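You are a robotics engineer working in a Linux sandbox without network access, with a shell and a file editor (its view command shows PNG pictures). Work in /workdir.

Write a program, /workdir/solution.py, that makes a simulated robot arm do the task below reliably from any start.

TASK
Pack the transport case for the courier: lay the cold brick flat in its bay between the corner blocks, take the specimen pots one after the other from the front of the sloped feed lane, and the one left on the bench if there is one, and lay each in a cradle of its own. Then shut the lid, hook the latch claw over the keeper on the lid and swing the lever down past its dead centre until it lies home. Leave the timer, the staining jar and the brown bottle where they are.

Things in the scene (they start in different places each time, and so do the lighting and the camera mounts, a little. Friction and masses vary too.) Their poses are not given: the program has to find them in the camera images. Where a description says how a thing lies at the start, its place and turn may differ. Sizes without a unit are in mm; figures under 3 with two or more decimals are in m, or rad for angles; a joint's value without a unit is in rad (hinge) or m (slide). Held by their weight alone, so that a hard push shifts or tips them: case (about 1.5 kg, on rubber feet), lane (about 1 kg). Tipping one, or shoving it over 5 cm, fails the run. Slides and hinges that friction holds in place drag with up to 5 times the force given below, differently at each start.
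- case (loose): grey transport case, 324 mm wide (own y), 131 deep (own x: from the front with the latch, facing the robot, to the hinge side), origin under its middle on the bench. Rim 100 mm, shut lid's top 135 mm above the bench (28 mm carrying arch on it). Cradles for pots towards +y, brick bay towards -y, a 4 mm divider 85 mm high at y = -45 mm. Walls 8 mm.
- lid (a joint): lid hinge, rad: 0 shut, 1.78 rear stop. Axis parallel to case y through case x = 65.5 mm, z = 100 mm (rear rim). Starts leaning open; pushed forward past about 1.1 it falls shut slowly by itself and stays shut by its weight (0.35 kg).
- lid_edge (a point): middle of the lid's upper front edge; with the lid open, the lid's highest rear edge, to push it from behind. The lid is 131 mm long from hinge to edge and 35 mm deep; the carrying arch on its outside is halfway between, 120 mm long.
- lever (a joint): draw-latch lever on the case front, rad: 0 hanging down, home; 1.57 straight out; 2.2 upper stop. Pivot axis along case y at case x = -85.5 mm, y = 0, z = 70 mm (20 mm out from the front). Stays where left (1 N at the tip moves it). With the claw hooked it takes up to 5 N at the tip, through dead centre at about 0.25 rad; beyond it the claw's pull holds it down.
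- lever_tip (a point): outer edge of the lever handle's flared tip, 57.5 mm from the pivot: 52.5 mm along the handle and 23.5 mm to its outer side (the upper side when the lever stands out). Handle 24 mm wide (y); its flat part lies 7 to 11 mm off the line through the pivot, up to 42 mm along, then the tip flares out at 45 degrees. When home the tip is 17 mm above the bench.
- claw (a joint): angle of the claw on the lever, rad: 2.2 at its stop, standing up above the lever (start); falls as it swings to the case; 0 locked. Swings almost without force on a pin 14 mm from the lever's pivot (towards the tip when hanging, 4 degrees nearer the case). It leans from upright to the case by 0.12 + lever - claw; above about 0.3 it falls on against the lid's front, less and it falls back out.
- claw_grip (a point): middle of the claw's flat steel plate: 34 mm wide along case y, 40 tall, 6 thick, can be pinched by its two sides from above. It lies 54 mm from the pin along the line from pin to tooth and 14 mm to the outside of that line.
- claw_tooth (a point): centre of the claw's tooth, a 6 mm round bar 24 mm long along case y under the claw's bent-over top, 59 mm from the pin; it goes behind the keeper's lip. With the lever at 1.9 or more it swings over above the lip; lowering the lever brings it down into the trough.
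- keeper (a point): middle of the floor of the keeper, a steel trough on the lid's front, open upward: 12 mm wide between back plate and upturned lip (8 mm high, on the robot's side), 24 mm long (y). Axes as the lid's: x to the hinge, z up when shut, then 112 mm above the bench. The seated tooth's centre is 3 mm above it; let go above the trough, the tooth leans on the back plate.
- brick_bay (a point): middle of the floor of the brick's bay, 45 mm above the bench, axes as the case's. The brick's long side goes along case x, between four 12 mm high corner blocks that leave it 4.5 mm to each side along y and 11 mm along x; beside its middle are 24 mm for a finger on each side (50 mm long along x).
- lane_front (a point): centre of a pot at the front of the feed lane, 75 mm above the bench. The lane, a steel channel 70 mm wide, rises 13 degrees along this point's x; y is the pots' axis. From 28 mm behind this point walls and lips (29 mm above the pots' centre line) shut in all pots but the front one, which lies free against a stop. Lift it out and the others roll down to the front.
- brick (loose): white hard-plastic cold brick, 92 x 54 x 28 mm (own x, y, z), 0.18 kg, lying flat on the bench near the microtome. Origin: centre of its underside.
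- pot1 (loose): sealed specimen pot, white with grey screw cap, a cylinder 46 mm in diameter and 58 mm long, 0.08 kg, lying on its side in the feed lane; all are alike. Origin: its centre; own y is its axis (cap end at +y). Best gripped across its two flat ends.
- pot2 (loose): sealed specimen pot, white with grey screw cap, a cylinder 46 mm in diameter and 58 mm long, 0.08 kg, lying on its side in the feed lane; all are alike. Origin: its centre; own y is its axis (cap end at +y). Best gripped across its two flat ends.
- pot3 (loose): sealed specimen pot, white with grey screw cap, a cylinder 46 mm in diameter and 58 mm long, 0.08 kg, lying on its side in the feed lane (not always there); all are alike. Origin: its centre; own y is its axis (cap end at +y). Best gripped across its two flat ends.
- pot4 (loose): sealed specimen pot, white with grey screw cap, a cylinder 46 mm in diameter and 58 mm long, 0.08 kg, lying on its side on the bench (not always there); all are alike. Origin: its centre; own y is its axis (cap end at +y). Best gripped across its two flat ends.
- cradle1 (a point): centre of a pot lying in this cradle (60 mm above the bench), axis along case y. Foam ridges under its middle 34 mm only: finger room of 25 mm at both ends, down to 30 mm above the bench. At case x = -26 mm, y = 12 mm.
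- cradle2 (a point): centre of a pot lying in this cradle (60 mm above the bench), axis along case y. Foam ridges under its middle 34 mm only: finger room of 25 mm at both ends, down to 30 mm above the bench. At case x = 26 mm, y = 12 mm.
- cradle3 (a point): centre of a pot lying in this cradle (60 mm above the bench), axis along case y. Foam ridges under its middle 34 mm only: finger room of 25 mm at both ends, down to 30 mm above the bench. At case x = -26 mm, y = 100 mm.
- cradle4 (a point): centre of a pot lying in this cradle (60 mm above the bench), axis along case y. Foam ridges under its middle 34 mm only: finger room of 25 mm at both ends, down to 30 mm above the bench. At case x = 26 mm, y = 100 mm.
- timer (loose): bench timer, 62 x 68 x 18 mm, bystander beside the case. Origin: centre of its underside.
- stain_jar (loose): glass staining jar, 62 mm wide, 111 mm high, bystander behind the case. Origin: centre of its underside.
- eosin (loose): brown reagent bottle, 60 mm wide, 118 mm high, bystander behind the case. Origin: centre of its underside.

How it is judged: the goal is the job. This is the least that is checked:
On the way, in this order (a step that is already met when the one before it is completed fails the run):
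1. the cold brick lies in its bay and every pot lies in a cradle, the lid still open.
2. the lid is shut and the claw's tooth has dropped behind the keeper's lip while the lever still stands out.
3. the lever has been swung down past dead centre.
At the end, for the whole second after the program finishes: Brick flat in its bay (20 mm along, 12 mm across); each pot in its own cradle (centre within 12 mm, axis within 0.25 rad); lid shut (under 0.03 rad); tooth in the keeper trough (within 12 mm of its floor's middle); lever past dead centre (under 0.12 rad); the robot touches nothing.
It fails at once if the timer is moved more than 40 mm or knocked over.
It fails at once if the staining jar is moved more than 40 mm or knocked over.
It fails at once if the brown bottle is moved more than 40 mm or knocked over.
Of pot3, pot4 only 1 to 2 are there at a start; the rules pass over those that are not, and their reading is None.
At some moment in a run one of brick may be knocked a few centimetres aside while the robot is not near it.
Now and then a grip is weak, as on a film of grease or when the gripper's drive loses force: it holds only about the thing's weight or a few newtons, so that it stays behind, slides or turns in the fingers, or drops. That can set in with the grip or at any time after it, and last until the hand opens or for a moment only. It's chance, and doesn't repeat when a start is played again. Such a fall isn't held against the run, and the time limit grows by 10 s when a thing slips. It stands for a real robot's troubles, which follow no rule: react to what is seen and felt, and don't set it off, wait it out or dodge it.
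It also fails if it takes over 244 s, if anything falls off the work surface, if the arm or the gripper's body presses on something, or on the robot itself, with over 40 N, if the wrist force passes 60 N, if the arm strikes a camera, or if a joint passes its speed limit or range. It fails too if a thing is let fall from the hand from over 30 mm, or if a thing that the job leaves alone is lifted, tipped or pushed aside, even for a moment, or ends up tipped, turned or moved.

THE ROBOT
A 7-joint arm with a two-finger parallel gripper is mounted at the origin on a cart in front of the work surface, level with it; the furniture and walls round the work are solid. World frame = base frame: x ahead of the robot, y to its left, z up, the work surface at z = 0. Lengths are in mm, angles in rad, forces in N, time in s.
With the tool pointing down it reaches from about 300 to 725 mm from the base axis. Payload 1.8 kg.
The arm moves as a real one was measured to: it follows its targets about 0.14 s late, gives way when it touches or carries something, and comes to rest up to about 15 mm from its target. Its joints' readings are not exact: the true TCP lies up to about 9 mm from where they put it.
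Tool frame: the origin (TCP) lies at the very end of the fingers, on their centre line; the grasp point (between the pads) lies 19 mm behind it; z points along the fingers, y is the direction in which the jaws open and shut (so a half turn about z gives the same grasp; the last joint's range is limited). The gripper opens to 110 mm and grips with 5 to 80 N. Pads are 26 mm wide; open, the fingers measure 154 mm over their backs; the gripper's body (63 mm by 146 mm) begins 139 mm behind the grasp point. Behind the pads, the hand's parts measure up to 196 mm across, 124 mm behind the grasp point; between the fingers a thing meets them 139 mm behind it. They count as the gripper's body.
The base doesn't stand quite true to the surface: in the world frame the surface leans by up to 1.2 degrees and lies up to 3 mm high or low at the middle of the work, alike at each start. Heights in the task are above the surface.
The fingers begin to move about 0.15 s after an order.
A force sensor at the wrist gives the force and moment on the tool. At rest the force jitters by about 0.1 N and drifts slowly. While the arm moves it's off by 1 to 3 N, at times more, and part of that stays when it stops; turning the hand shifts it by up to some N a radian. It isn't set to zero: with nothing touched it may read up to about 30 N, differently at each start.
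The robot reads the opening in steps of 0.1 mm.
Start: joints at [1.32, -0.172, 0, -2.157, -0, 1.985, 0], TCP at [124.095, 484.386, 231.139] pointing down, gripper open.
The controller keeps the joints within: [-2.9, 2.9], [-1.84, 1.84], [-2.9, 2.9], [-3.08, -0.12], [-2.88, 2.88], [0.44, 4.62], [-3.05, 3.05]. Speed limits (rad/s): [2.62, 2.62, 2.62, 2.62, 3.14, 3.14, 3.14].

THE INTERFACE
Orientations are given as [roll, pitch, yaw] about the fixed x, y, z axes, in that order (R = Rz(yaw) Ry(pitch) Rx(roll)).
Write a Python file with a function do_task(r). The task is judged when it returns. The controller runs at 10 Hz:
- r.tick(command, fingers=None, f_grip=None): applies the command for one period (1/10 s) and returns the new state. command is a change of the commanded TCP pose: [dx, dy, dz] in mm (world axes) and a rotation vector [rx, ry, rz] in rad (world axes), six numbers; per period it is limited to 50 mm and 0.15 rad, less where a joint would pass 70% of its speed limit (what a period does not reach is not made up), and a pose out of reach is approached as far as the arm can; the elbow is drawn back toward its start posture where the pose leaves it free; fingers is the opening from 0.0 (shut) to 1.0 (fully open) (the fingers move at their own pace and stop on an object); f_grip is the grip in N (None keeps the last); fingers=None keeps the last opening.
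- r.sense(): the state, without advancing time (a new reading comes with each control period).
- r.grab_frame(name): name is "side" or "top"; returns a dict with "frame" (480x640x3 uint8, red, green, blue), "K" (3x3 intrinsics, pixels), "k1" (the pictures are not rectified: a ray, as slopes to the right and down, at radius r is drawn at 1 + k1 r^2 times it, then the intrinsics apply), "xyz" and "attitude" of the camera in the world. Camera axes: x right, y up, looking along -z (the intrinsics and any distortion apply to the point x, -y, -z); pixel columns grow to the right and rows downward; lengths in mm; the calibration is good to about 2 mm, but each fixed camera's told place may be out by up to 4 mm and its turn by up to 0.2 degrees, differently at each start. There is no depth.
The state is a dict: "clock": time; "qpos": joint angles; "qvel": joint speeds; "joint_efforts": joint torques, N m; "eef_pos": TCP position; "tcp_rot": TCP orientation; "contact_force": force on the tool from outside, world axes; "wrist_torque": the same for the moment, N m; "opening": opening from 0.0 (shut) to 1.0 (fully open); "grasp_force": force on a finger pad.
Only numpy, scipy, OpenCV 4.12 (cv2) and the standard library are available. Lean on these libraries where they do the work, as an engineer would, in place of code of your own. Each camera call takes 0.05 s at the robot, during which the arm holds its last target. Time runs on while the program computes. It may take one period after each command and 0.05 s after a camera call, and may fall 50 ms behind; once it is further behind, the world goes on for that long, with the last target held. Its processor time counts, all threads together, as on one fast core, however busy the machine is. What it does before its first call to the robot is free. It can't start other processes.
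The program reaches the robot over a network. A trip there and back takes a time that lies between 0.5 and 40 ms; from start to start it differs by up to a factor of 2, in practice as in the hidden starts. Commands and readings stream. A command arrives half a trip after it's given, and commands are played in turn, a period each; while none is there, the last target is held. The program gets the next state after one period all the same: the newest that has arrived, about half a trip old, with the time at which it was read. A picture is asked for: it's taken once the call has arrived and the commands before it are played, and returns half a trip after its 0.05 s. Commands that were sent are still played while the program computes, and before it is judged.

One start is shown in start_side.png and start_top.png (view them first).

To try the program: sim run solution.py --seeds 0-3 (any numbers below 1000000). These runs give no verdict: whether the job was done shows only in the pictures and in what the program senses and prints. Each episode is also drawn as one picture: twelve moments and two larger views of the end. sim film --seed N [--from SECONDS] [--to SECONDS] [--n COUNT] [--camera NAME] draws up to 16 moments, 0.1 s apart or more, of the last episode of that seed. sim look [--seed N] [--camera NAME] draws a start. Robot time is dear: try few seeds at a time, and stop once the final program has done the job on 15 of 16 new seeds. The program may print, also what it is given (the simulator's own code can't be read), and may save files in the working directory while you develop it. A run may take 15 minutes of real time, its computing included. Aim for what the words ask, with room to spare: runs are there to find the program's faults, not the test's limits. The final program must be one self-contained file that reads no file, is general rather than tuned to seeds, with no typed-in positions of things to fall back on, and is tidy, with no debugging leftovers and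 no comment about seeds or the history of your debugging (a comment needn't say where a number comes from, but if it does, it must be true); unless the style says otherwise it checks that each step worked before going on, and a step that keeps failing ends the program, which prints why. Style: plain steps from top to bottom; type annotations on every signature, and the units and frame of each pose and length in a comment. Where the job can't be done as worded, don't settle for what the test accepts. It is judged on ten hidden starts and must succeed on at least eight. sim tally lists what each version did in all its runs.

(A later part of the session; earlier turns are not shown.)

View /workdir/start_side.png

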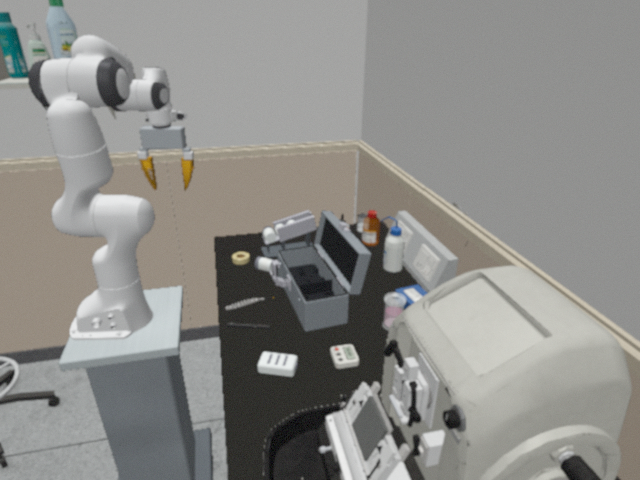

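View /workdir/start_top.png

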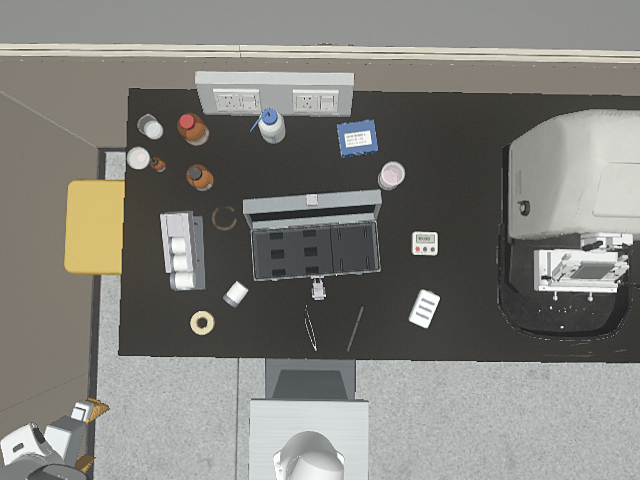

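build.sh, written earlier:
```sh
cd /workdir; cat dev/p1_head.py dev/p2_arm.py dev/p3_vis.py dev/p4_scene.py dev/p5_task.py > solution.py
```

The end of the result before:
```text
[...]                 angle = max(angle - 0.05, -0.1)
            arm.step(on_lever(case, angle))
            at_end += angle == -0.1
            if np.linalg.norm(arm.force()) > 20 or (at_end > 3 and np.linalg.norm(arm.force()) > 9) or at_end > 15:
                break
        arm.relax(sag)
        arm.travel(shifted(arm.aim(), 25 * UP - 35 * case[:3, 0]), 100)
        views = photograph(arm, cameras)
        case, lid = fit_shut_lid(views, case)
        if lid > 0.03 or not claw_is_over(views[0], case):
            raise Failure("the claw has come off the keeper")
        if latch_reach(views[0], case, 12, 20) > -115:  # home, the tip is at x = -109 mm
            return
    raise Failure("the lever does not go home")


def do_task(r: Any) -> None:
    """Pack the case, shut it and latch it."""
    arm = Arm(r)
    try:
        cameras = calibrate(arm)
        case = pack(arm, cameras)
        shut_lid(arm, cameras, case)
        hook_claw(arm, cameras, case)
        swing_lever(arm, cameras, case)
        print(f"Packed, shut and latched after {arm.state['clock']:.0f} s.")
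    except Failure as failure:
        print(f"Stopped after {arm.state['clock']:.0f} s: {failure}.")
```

```bash
cd /workdir && bash dev/build.sh && cat -n solution.py | sed -n 1,420p
```

```bash
cd /workdir && cat -n solution.py | sed -n 420,760p
```

```bash
cd /workdir && cat -n solution.py | sed -n 760,1120p; sim tally
```

```text
     1	"""Pack the transport case: cold brick, specimen pots, lid and draw latch.
     2	
     3	Lengths are in mm, angles in rad, forces in N, times in s. A pose is a 4x4 matrix.
     4	Frames:
     5	  world  the robot's base frame
     6	  bench  the world frame, levelled so that the work surface is z = 0
     7	  case   origin under the case's middle, x to the hinge, y to the cradles, z up
     8	  lane   origin on the bench under the front pot, x towards the high end, z up
     9	  tool   origin at the fingertips, z along the fingers, y along the jaws' travel
    10	"""
    11	from __future__ import annotations
    12	
    13	import itertools
    14	from dataclasses import dataclass
    15	from functools import cache, partial
    16	from typing import Any, Callable, Sequence
    17	
    18	import cv2
    19	import numpy as np
    20	from scipy.ndimage import gaussian_filter1d, map_coordinates
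    21	from scipy.optimize import least_squares
    22	from scipy.spatial import KDTree
    23	from scipy.spatial.transform import Rotation
    24	
    25	Array = np.ndarray
    26	Numbers = Sequence[float] | Array
    27	
    28	
    29	class Failure(Exception):
    30	    """A step cannot be done; the message says why."""
    31	
    32	
    33	# ---------------------------------------------------------------- geometry
    34	
    35	UP = np.array([0.0, 0, 1])
    36	
    37	
    38	def pose(xyz: Numbers = (0, 0, 0), rotvec: Numbers = (0, 0, 0)) -> Array:
    39	    """Pose from a position (mm) and a rotation vector (rad)."""
    40	    matrix = np.eye(4)
    41	    matrix[:3, :3] = cv2.Rodrigues(np.array(rotvec, float))[0]
    42	    matrix[:3, 3] = xyz
    43	    return matrix
    44	
    45	
    46	def put(frame: Array, points: Numbers) -> Array:
    47	    """Points (mm) given in `frame`, expressed in that frame's parent."""
    48	    return np.asarray(points, float) @ frame[:3, :3].T + frame[:3, 3]
    49	
    50	
    51	def gap(goal: Array, start: Array) -> Array:
    52	    """Shift (mm) and rotation vector (rad) from one pose to another, in their parent's axes."""
    53	    turn = Rotation.from_matrix(goal[:3, :3] @ start[:3, :3].T).as_rotvec()
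    54	    return np.r_[goal[:3, 3] - start[:3, 3], turn]
    55	
    56	
    57	def shifted(start: Array, change: Numbers) -> Array:
    58	    """Pose moved by a shift (mm) and an optional rotation vector (rad), in its parent's axes."""
    59	    change = np.r_[change, np.zeros(6 - len(change))]
    60	    moved = pose(rotvec=change[3:]) @ start
    61	    moved[:3, 3] = start[:3, 3] + change[:3]
    62	    return moved
    63	
    64	
    65	def at_height(start: Array, height: float) -> Array:
    66	    """The same pose, moved straight up or down to `height` mm."""
    67	    return shifted(start, UP * (height - start[2, 3]))
    68	
    69	
    70	def grid(xs: Numbers, ys: Numbers, zs: Numbers) -> Array:
    71	    """All points with these coordinates (mm); two values each give a box's corners."""
    72	    return np.array(list(itertools.product(xs, ys, zs)), float)
    73	
    74	
    75	def cylinder(radius: float, y_from: float, y_to: float) -> Array:
    76	    """Rim points (mm) of a cylinder about the y axis."""
    77	    angles = np.linspace(0, 2 * np.pi, 24, endpoint=False)
    78	    return np.array([(radius * np.cos(a), y, radius * np.sin(a)) for y in (y_from, y_to) for a in angles])
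    79	
    80	
    81	def hand(xyz: Numbers, yaw: float = 0.0, pitch: float = 0.0, roll: float = 0.0) -> Array:
    82	    """Tool pose at xyz (mm), pointing down with the jaws along y, then turned (rad).
    83	
    84	    Positive pitch swings the fingertips towards +x, positive roll towards +y.
    85	    """
    86	    return pose(xyz, Rotation.from_euler("ZYX", [yaw, -pitch, np.pi + roll]).as_rotvec())
    87	
    88	
    89	# ---------------------------------------------------------------- the arm
    90	
    91	# Modified Denavit-Hartenberg rows: a (mm), d (mm), alpha (rad).
    92	LINKS = [(0, 333, 0), (0, 0, -np.pi / 2), (0, 316, np.pi / 2), (82.5, 0, np.pi / 2),
    93	         (-82.5, 384, -np.pi / 2), (0, 0, np.pi / 2), (88, 0, np.pi / 2)]
    94	FLANGE, FINGERTIPS = 107.0, 348.3  # mm along the last joint's z
    95	FULL_OPENING = 110.0  # mm
    96	# Model of the arm's softness, checked against its logged motion.
    97	FLANGE_STIFFNESS = np.diag([400e-6] * 3 + [15.0] * 3)  # N m per mm^2, N m per rad^2
    98	JOINT_STIFFNESS = np.diag([40.0, 30, 50, 25, 35, 25, 10])  # N m per rad
    99	JOINT_FRICTION = np.array([1.1, 1.3, 0.8, 1.05, 0.9, 0.4, 0.4])  # N m
   100	PERIOD = 0.1  # s
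   101	
   102	
   103	def joint_frames(joints: Array) -> list[Array]:
   104	    """Poses of the seven joints, world frame."""
   105	    frames = [np.eye(4)]
   106	    for (a, d, alpha), angle in zip(LINKS, joints):
   107	        ca, sa, c, s = np.cos(alpha), np.sin(alpha), np.cos(angle), np.sin(angle)
   108	        frames.append(frames[-1] @ np.array([[c, -s, 0, a], [s * ca, c * ca, -sa, -d * sa],
   109	                                             [s * sa, c * sa, ca, d * ca], [0, 0, 0, 1]]))
   110	    return frames[1:]
   111	
   112	
   113	def tool_pose(joints: Array) -> Array:
   114	    """Tool pose, world frame."""
   115	    return joint_frames(joints)[-1] @ pose((0, 0, FINGERTIPS))
   116	
   117	
   118	def jacobian(joints: Array, length: float) -> Array:
   119	    """Motion (mm, rad; world axes) per joint angle of the point `length` mm beyond the last joint."""
   120	    frames = np.array(joint_frames(joints))
   121	    axes = frames[:, :3, 2]
   122	    return np.c_[np.cross(axes, put(frames[-1], (0, 0, length)) - frames[:, :3, 3]), axes].T
   123	
   124	
   125	class Arm:
   126	    """Steers the calibrated tool pose in the bench frame, making up for friction and sag."""
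   127	
   128	    def __init__(self, robot: Any) -> None:
   129	        self.robot = robot
   130	        self.state = robot.sense()
   131	        self.joint_errors = np.zeros(7)  # rad, true angle minus reading
   132	        self.world = np.eye(4)  # the world frame's pose in the bench frame
   133	        self.aims = [tool_pose(self.state["qpos"])] * 3  # latest aims as the joints read them, world frame
   134	        self.lead = np.zeros(6)  # mm, rad, world axes: how far the command is ahead of the aim
   135	        self.sag = np.zeros(6)  # mm, rad, world axes: the integrated part of the lead
   136	        self.tare = self.state["contact_force"]  # N, world axes
   137	
   138	    def tcp(self) -> Array:
   139	        """Where the tool is, bench frame."""
   140	        return self.world @ tool_pose(self.state["qpos"] + self.joint_errors)
   141	
   142	    def reading_to_bench(self) -> Array:
   143	        """Takes a nearby tool pose as the joints read it (world frame) to the true one (bench frame)."""
   144	        return self.tcp() @ np.linalg.inv(tool_pose(self.state["qpos"]))
   145	
   146	    def aim(self) -> Array:
   147	        """Where the tool was last asked to be, bench frame."""
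   148	        return self.reading_to_bench() @ self.aims[-1]
   149	
   150	    def opening(self) -> float:
   151	        """Gap between the pads, mm."""
   152	        return self.state["opening"] * FULL_OPENING
   153	
   154	    def force(self) -> Array:
   155	        """Force on the tool (N, world axes) since the present move began."""
   156	        return self.state["contact_force"] - self.tare
   157	
   158	    def step(self, target: Array, opening: float | None = None, grip: float | None = None) -> None:
   159	        """Aim at `target` (bench frame) for one period; opening in mm, grip in N."""
   160	        joints = self.state["qpos"]
   161	        aim = np.linalg.inv(self.reading_to_bench()) @ target
   162	        advance = gap(aim, self.aims[-1])
   163	        now = tool_pose(joints)
   164	        error = 0.75 * gap(self.aims[-2], now) + 0.25 * gap(self.aims[-3], now)
   165	        tip, flange = jacobian(joints, FINGERTIPS), jacobian(joints, FLANGE)
   166	        to_joints = np.linalg.pinv(tip)
   167	        joint_error = np.clip(to_joints @ error, -0.02, 0.02)
   168	        # Most of each joint's friction is supplied in the direction in which it should turn.
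   169	        torque = 0.7 * JOINT_FRICTION * np.clip(to_joints @ advance / 0.0015 + joint_error / 0.0065, -1, 1)
   170	        stiffness = flange.T @ FLANGE_STIFFNESS @ flange + JOINT_STIFFNESS
   171	        if np.linalg.norm(advance[:3]) < 10 and np.linalg.norm(advance[3:]) < 0.03:
   172	            self.sag = self.sag + 0.19 * tip @ joint_error
   173	        lead = self.sag + tip @ (np.linalg.solve(stiffness, torque) + 0.2 * joint_error) + 0.15 * advance
   174	        fingers = None if opening is None else min(opening / FULL_OPENING, 1.0)
   175	        self.state = self.robot.tick(advance + lead - self.lead, fingers, grip)
   176	        self.aims, self.lead = self.aims[1:] + [aim], lead
   177	
   178	    def wait(self, seconds: float, opening: float | None = None, grip: float | None = None) -> None:
   179	        """Hold the present aim; opening in mm, grip in N."""
   180	        target = self.aim()
   181	        for _ in range(round(seconds / PERIOD)):
   182	            self.step(target, opening, grip)
   183	
   184	    def relax(self, sag: Array) -> None:
   185	        """Stop pressing: aim at where the tool is, with the lead (mm, rad) it had when free."""
   186	        here = tool_pose(self.state["qpos"])
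   187	        self.lead = self.lead + gap(self.aims[-1], here)
   188	        self.aims, self.sag = [here] * 3, sag
   189	        self.step(self.tcp())
   190	
   191	    def move(self, goal: Array, speed: float = 350.0, within: float | None = None, limit: float = 18.0,
   192	             opening: float | None = None, watch: Callable[[], None] | None = None) -> bool:
   193	        """Go straight to `goal` (bench frame) at up to `speed` mm/s, setting the opening (mm) on the way.
   194	
   195	        Waits a short while to be `within` mm of it. `watch` is called every period.
   196	        Stops and returns False if the force passes `limit` N.
   197	        """
   198	        start, sag, self.tare = self.aim(), self.sag, self.state["contact_force"]
   199	        way = gap(goal, start)
   200	        seconds = np.pi / 2 * max(np.linalg.norm(way[:3]) / speed, np.linalg.norm(way[3:]) / 1.1, 0.25)
   201	        count, over = int(np.ceil(seconds / PERIOD)), 0
   202	        for i in range(1, count + (1 if within is None else 15)):
   203	            self.step(shifted(start, way * (1 - np.cos(np.pi * min(i / count, 1))) / 2), opening)
   204	            if watch is not None:
   205	                watch()
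   206	            over = over + 1 if np.linalg.norm(self.force()) > limit else 0
   207	            if over == 2:
   208	                self.relax(sag)
   209	                return False
   210	            if i > count + 1 and np.linalg.norm(gap(goal, self.tcp())[:3]) < within:
   211	                break
   212	        return True
   213	
   214	    def travel(self, goal: Array, speed: float = 350.0, within: float | None = None,
   215	               opening: float | None = None, watch: Callable[[], None] | None = None) -> None:
   216	        """A move on which nothing should be touched; arguments as for `move`."""
   217	        if not self.move(goal, speed, within, opening=opening, watch=watch):
   218	            raise Failure(f"the hand ran into something at {self.tcp()[:3, 3].round()} mm")
   219	
   220	
   221	# ---------------------------------------------------------------- pictures
   222	
   223	class View:
   224	    """One camera's picture, with the camera's corrected pose."""
   225	
   226	    def __init__(self, shots: list[dict], camera: Array | None = None) -> None:
   227	        told = shots[0]
   228	        self.rgb = np.mean([shot["frame"] for shot in shots], axis=0, dtype=np.float32) / 255
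   229	        self.grey = cv2.transform(self.rgb, np.full((1, 3), 1 / 3))
   230	        self.light = cv2.pow(self.grey, 2.2)  # blurred edges are unbiased only in linear light
   231	        self.focal, self.centre, self.k1 = np.diag(told["K"])[:2], told["K"][:2, 2], told["k1"]  # pixels
   232	        told_pose = pose(told["xyz"], Rotation.from_euler("xyz", told["attitude"]).as_rotvec())
   233	        self.camera = told_pose if camera is None else camera  # world frame as told, else bench frame
   234	
   235	    def project(self, points: Array, camera: Array | None = None) -> Array:
   236	        """Pixels of points (mm) given in the same frame as the camera's pose."""
   237	        camera = self.camera if camera is None else camera
   238	        local = (points - camera[:3, 3]) @ camera[:3, :3]
   239	        slopes = local[..., :2] / local[..., 2:] * (-1, 1)
   240	        return slopes * (1 + self.k1 * (slopes ** 2).sum(-1, keepdims=True)) * self.focal + self.centre
   241	
   242	
   243	def sample(image: Array, pixels: Array) -> Array:
   244	    """Values of a one-channel image at (column, row) places."""
   245	    return map_coordinates(image, [pixels[..., 1], pixels[..., 0]], order=1, mode="nearest")
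   246	
   247	
   248	def find_edges(image: Array, corners: Array, covers: list[Array], reach: float) -> tuple[Array, Array, Array]:
   249	    """Look for bright-to-dark steps across the hull of `corners`, leaving out what `covers` hide.
   250	
   251	    For points a pixel apart along the hull, returns their weights on the corners, their outward
   252	    normals, and where the step lies along the normal (NaN if there is none). All in pixels.
   253	    """
   254	    first = cv2.convexHull(corners.astype(np.float32), returnPoints=False).ravel()
   255	    second = np.roll(first, -1)
   256	    sides = corners[second] - corners[first]
   257	    lengths = np.linalg.norm(sides, axis=1)
   258	    ends = np.cumsum(lengths)
   259	    along = np.arange(0.5, ends[-1])
   260	    side = np.searchsorted(ends, along)
   261	    share = ((ends[side] - along) / lengths[side])[:, None]
   262	    weights = np.eye(len(corners))[first[side]] * share + np.eye(len(corners))[second[side]] * (1 - share)
   263	    normals = sides[side, ::-1] * (1, -1) / lengths[side, None]
   264	    seen = np.ones(len(along), bool)
   265	    for cover in covers:
   266	        hull = cv2.convexHull(cover.astype(np.float32))
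   267	        seen &= [cv2.pointPolygonTest(hull, point, False) < 0 for point in weights @ corners + 1.5 * normals]
   268	    weights, normals = weights[seen], normals[seen]
   269	    points = weights @ corners
   270	
   271	    offsets = np.arange(-reach - 2, reach + 2.1, 0.25)
   272	    profiles = sample(image, points[:, None] + offsets[:, None] * normals[:, None])
   273	    fall = -gaussian_filter1d(profiles, 2.5, order=1, axis=1)[:, 8:-8]
   274	    peak = np.clip(fall.argmax(axis=1), 1, fall.shape[1] - 2)
   275	    before, at, after = (fall[np.arange(len(fall)), peak + i] for i in (-1, 0, 1))
   276	    offset = offsets[8 + peak] + 0.125 * (before - after) / np.minimum(before - 2 * at + after, -1e-9)
   277	    found = (peak == fall.argmax(axis=1)) & (at > 0.001)
   278	    return weights, normals, np.where(found, (points * normals).sum(axis=1) + offset, np.nan)
   279	
   280	
   281	def fit_outlines(parts: list[tuple[View | None, Array | None]], outlines: Callable[[Array], list[Array]],
   282	                 guess: Numbers, spread: Numbers, reaches: Numbers = (4, 2.5, 1.5, 1.5)) -> tuple[Array, Array]:
   283	    """Adjust a model until the outlines of its convex parts lie on edges in the pictures.
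   284	
   285	    `outlines` gives each part's corner pixels for a parameter vector. `parts` gives for each the
   286	    view in which it hides the other parts (or None), and an image in which it is brighter than its
   287	    surround (or None if it only hides). `spread` is how far the guess may be out, `reaches` how many
   288	    pixels are searched in each round. Returns the parameters and each part's matched share of outline.
   289	    """
   290	    guess, spread, change = np.array(guess, float), np.array(spread, float), np.zeros(len(guess))
   291	    for reach in reaches:
   292	        corners = outlines(guess + change * spread)
   293	        edges = {}
   294	        for i, (view, image) in enumerate(parts):
   295	            covers = [corners[j] for j, other in enumerate(parts) if j != i and view and other[0] is view]
   296	            if image is not None:
   297	                edges[i] = find_edges(image, corners[i], covers, reach)
   298	
   299	        def misses(trial: Array) -> list[Array]:
   300	            pixels = outlines(guess + trial * spread)
   301	            return [((weights @ pixels[i]) * normals).sum(axis=1) - places
   302	                    for i, (weights, normals, places) in edges.items()]
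   303	
   304	        def residuals(trial: Array) -> Array:
   305	            miss = np.nan_to_num(np.concatenate(misses(trial))) * 4 / reach
   306	            return np.r_[np.sign(miss) * np.sqrt(np.log1p(miss ** 2)) * reach / 3, trial]
   307	
   308	        change = least_squares(residuals, change, max_nfev=5).x
   309	    return guess + change * spread, np.array([(abs(m) < 0.8).sum() / max(len(m), 1) for m in misses(change)])
   310	
   311	
   312	def swatch(*patches: tuple[Array, float]) -> Array:
   313	    """Rows of x, y, z (mm, a thing's own frame) and the grey level (0..1) seen there from above."""
   314	    return np.vstack([np.c_[points, np.full(len(points), grey)] for points, grey in patches])
   315	
   316	
   317	def search(view: View, pattern: Array, places: Array, yaws: Numbers, blur: float) -> tuple[Array, float]:
   318	    """Best x, y, z (mm), yaw (rad) of a swatch among these, and its correlation; blur in pixels."""
   319	    if len(places) == 0:
   320	        return np.zeros(4), 0.0
   321	    image = cv2.GaussianBlur(view.grey, (0, 0), blur)
   322	    wanted = pattern[:, 3] - pattern[:, 3].mean()
   323	    scores = []
   324	    for yaw in yaws:
   325	        pixels = view.project(places[:, None] + put(pose(rotvec=(0, 0, yaw)), pattern[:, :3]))
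   326	        seen = cv2.remap(image, pixels.astype(np.float32), None, cv2.INTER_LINEAR)
   327	        seen -= seen.mean(axis=1, keepdims=True)
   328	        scores.append(seen @ wanted / np.linalg.norm(wanted) / (np.linalg.norm(seen, axis=1) + 0.05))
   329	    turn, place = np.unravel_index(np.argmax(scores), np.shape(scores))
   330	    return np.r_[places[place], yaws[turn]], float(scores[turn][place])
   331	
   332	
   333	# ---------------------------------------------------------------- hand and cameras
   334	
   335	# The work surface's pose in the world frame (mm, rad), measured by touch; it is alike at each start.
   336	BENCH = pose((0, 0, -7.75), (0.0022, -0.0155, 0))
   337	# Distance behind the tip and thickness of a finger there (mm), measured in close-up pictures.
   338	FINGER_PROFILE = np.array([(0, 1.8), (10, 7.8), (20, 13.3), (30, 18.1), (40, 22.4), (55, 27.7), (72, 32.3)])
   339	FINGER_HALF_WIDTH = 13.0  # mm, along tool x
   340	SHUT_FINGERS = np.vstack([grid((-12.6, 12.6), (-t, t), [-d]) for d, t in FINGER_PROFILE])  # mm, tool frame
   341	FINGER_ROOTS = grid((-16, 16), (-42, 42), (-72, -150))  # mm, tool frame
   342	# Tool poses (world frame) above everything on the bench. Pitched fingers show in both cameras.
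   343	CALIBRATION_POSES = [hand((420, 340, 190), 0.3, 0.5), hand((510, 60, 190), 0, 0.5), hand((520, -20, 190)),
   344	                     hand((430, -260, 180), -0.2, 0.5), hand((400, -260, 150))]
   345	LOOKOUT = hand((310, 0, 200))  # bench frame: here the arm hides little of the bench
   346	CAMERAS = ("top", "side")
   347	
   348	
   349	def calibrate(arm: Arm) -> list[Array]:
   350	    """Fit joint and camera errors to pictures of the fingers; returns the cameras' poses, bench frame."""
   351	    sights = []  # joint angles, camera number, view
   352	    for target in CALIBRATION_POSES:
   353	        arm.travel(target, within=1.5, opening=0)
   354	        arm.wait(0.2)
   355	        for number, name in enumerate(CAMERAS):
   356	            if name == "side" or target[2, 2] > -0.95:
   357	                view = View([arm.robot.grab_frame(name)])
   358	                sights.append((arm.robot.sense()["qpos"], number, view))
   359	
   360	    def outlines(errors: Array) -> list[Array]:
   361	        pixels = []
   362	        for joints, number, view in sights:
   363	            tool = tool_pose(joints + errors[:7])
   364	            camera = shifted(view.camera, errors[7:].reshape(2, 6)[number])
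   365	            pixels += [view.project(put(tool, part), camera) for part in (SHUT_FINGERS, FINGER_ROOTS)]
   366	        return pixels
   367	
   368	    parts = []
   369	    for _, _, view in sights:
   370	        light = cv2.pow(view.rgb, 2.2)
   371	        parts += [(view, light[..., 0] - light[..., 2]), (view, None)]  # the fingers are orange
   372	    spread = [0.004] * 7 + ([2.5] * 3 + [0.002] * 3) * 2  # rad per joint; mm and rad per camera
   373	    errors, matched = fit_outlines(parts, outlines, np.zeros(19), spread, (6, 3, 2, 1.5))
   374	    if np.median(matched) < 0.6:
   375	        raise Failure("the fingers were not found in the pictures")
   376	    arm.joint_errors, arm.world = errors[:7], np.linalg.inv(BENCH)
   377	    told = {number: view.camera for _, number, view in sights}
   378	    return [arm.world @ shifted(told[number], error) for number, error in enumerate(errors[7:].reshape(2, 6))]
   379	
   380	
   381	def photograph(arm: Arm, cameras: list[Array]) -> list[View]:
   382	    """Withdraw the arm and take the top and the side view; camera poses in the bench frame."""
   383	    arm.travel(LOOKOUT, opening=0)
   384	    arm.wait(0.4)
   385	    return [View([arm.robot.grab_frame(name) for _ in range(2)], camera) for name, camera in zip(CAMERAS, cameras)]
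   386	
   387	
   388	# ---------------------------------------------------------------- case and lane
   389	
   390	BENCH_GREY = 0.2
   391	LID_OPEN = 1.78  # rad
   392	CASE_BODY = grid((-65.5, 65.5), (-162, 162), (3, 100))  # mm, case frame
   393	LID = grid((-131, 0), (-162, 162), (0, 34))  # mm, lid frame
   394	LID_TOP = grid((-130, 0.6), (-161.7, 161.7), [32.5])  # mm, lid frame: its bright face, as it shows when shut
   395	SLOPE = np.radians(13)
   396	LANE_FRONT = pose((0, 0, 75), (0, -SLOPE, 0))  # lane frame: the front pot, x up the slope
   397	LANE_CHANNEL = grid((29, 171), (-35, 35), (-27.5, 28.5))  # mm, frame of LANE_FRONT
   398	LANE_FOOT = grid((-25.5, 173.5), (-41, 41), (0, 3))  # mm, lane frame
   399	
   400	
   401	def lid_pose(angle: float) -> Array:
   402	    """The lid's frame (on the hinge; the case's axes when shut) in the case frame; angle in rad."""
   403	    return pose((65.5, 0, 100), (0, angle, 0))
   404	
   405	
   406	def level(place: Numbers) -> Array:
   407	    """Pose of an upright thing from x, y, z (mm) and yaw (rad)."""
   408	    return pose(place[:3], (0, 0, place[3]))
   409	
   410	
   411	ACROSS_CASE = np.linspace(-150, 150, 9)  # mm, case y
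   412	CASE_SWATCH = swatch(
   413	    (put(lid_pose(LID_OPEN), grid([-131], ACROSS_CASE, (8, 26))), 0.65),  # the lid's front
   414	    (put(lid_pose(LID_OPEN), grid([-131], ACROSS_CASE[1:-1], (-8, 42))), 0.15),
   415	    (put(lid_pose(LID_OPEN), grid([-131], (-155, 155), (6, 13, 21, 28))), 0.65),
   416	    (put(lid_pose(LID_OPEN), grid([-131], (-169, 169), (6, 13, 21, 28))), BENCH_GREY),
   417	    (put(lid_pose(LID_OPEN), grid([-8], ACROSS_CASE, [12])), 0.6),
   418	    (grid((-48, 0, 48), (12, 100), [45]), 0.15),  # cradle ridges
   419	    (grid((-48, 0, 48), (-25, 56, 135), [30]), 0.33),
   420	    (grid([-76], (-150, -100, -50, 50, 100, 150), [100]), BENCH_GREY),
```

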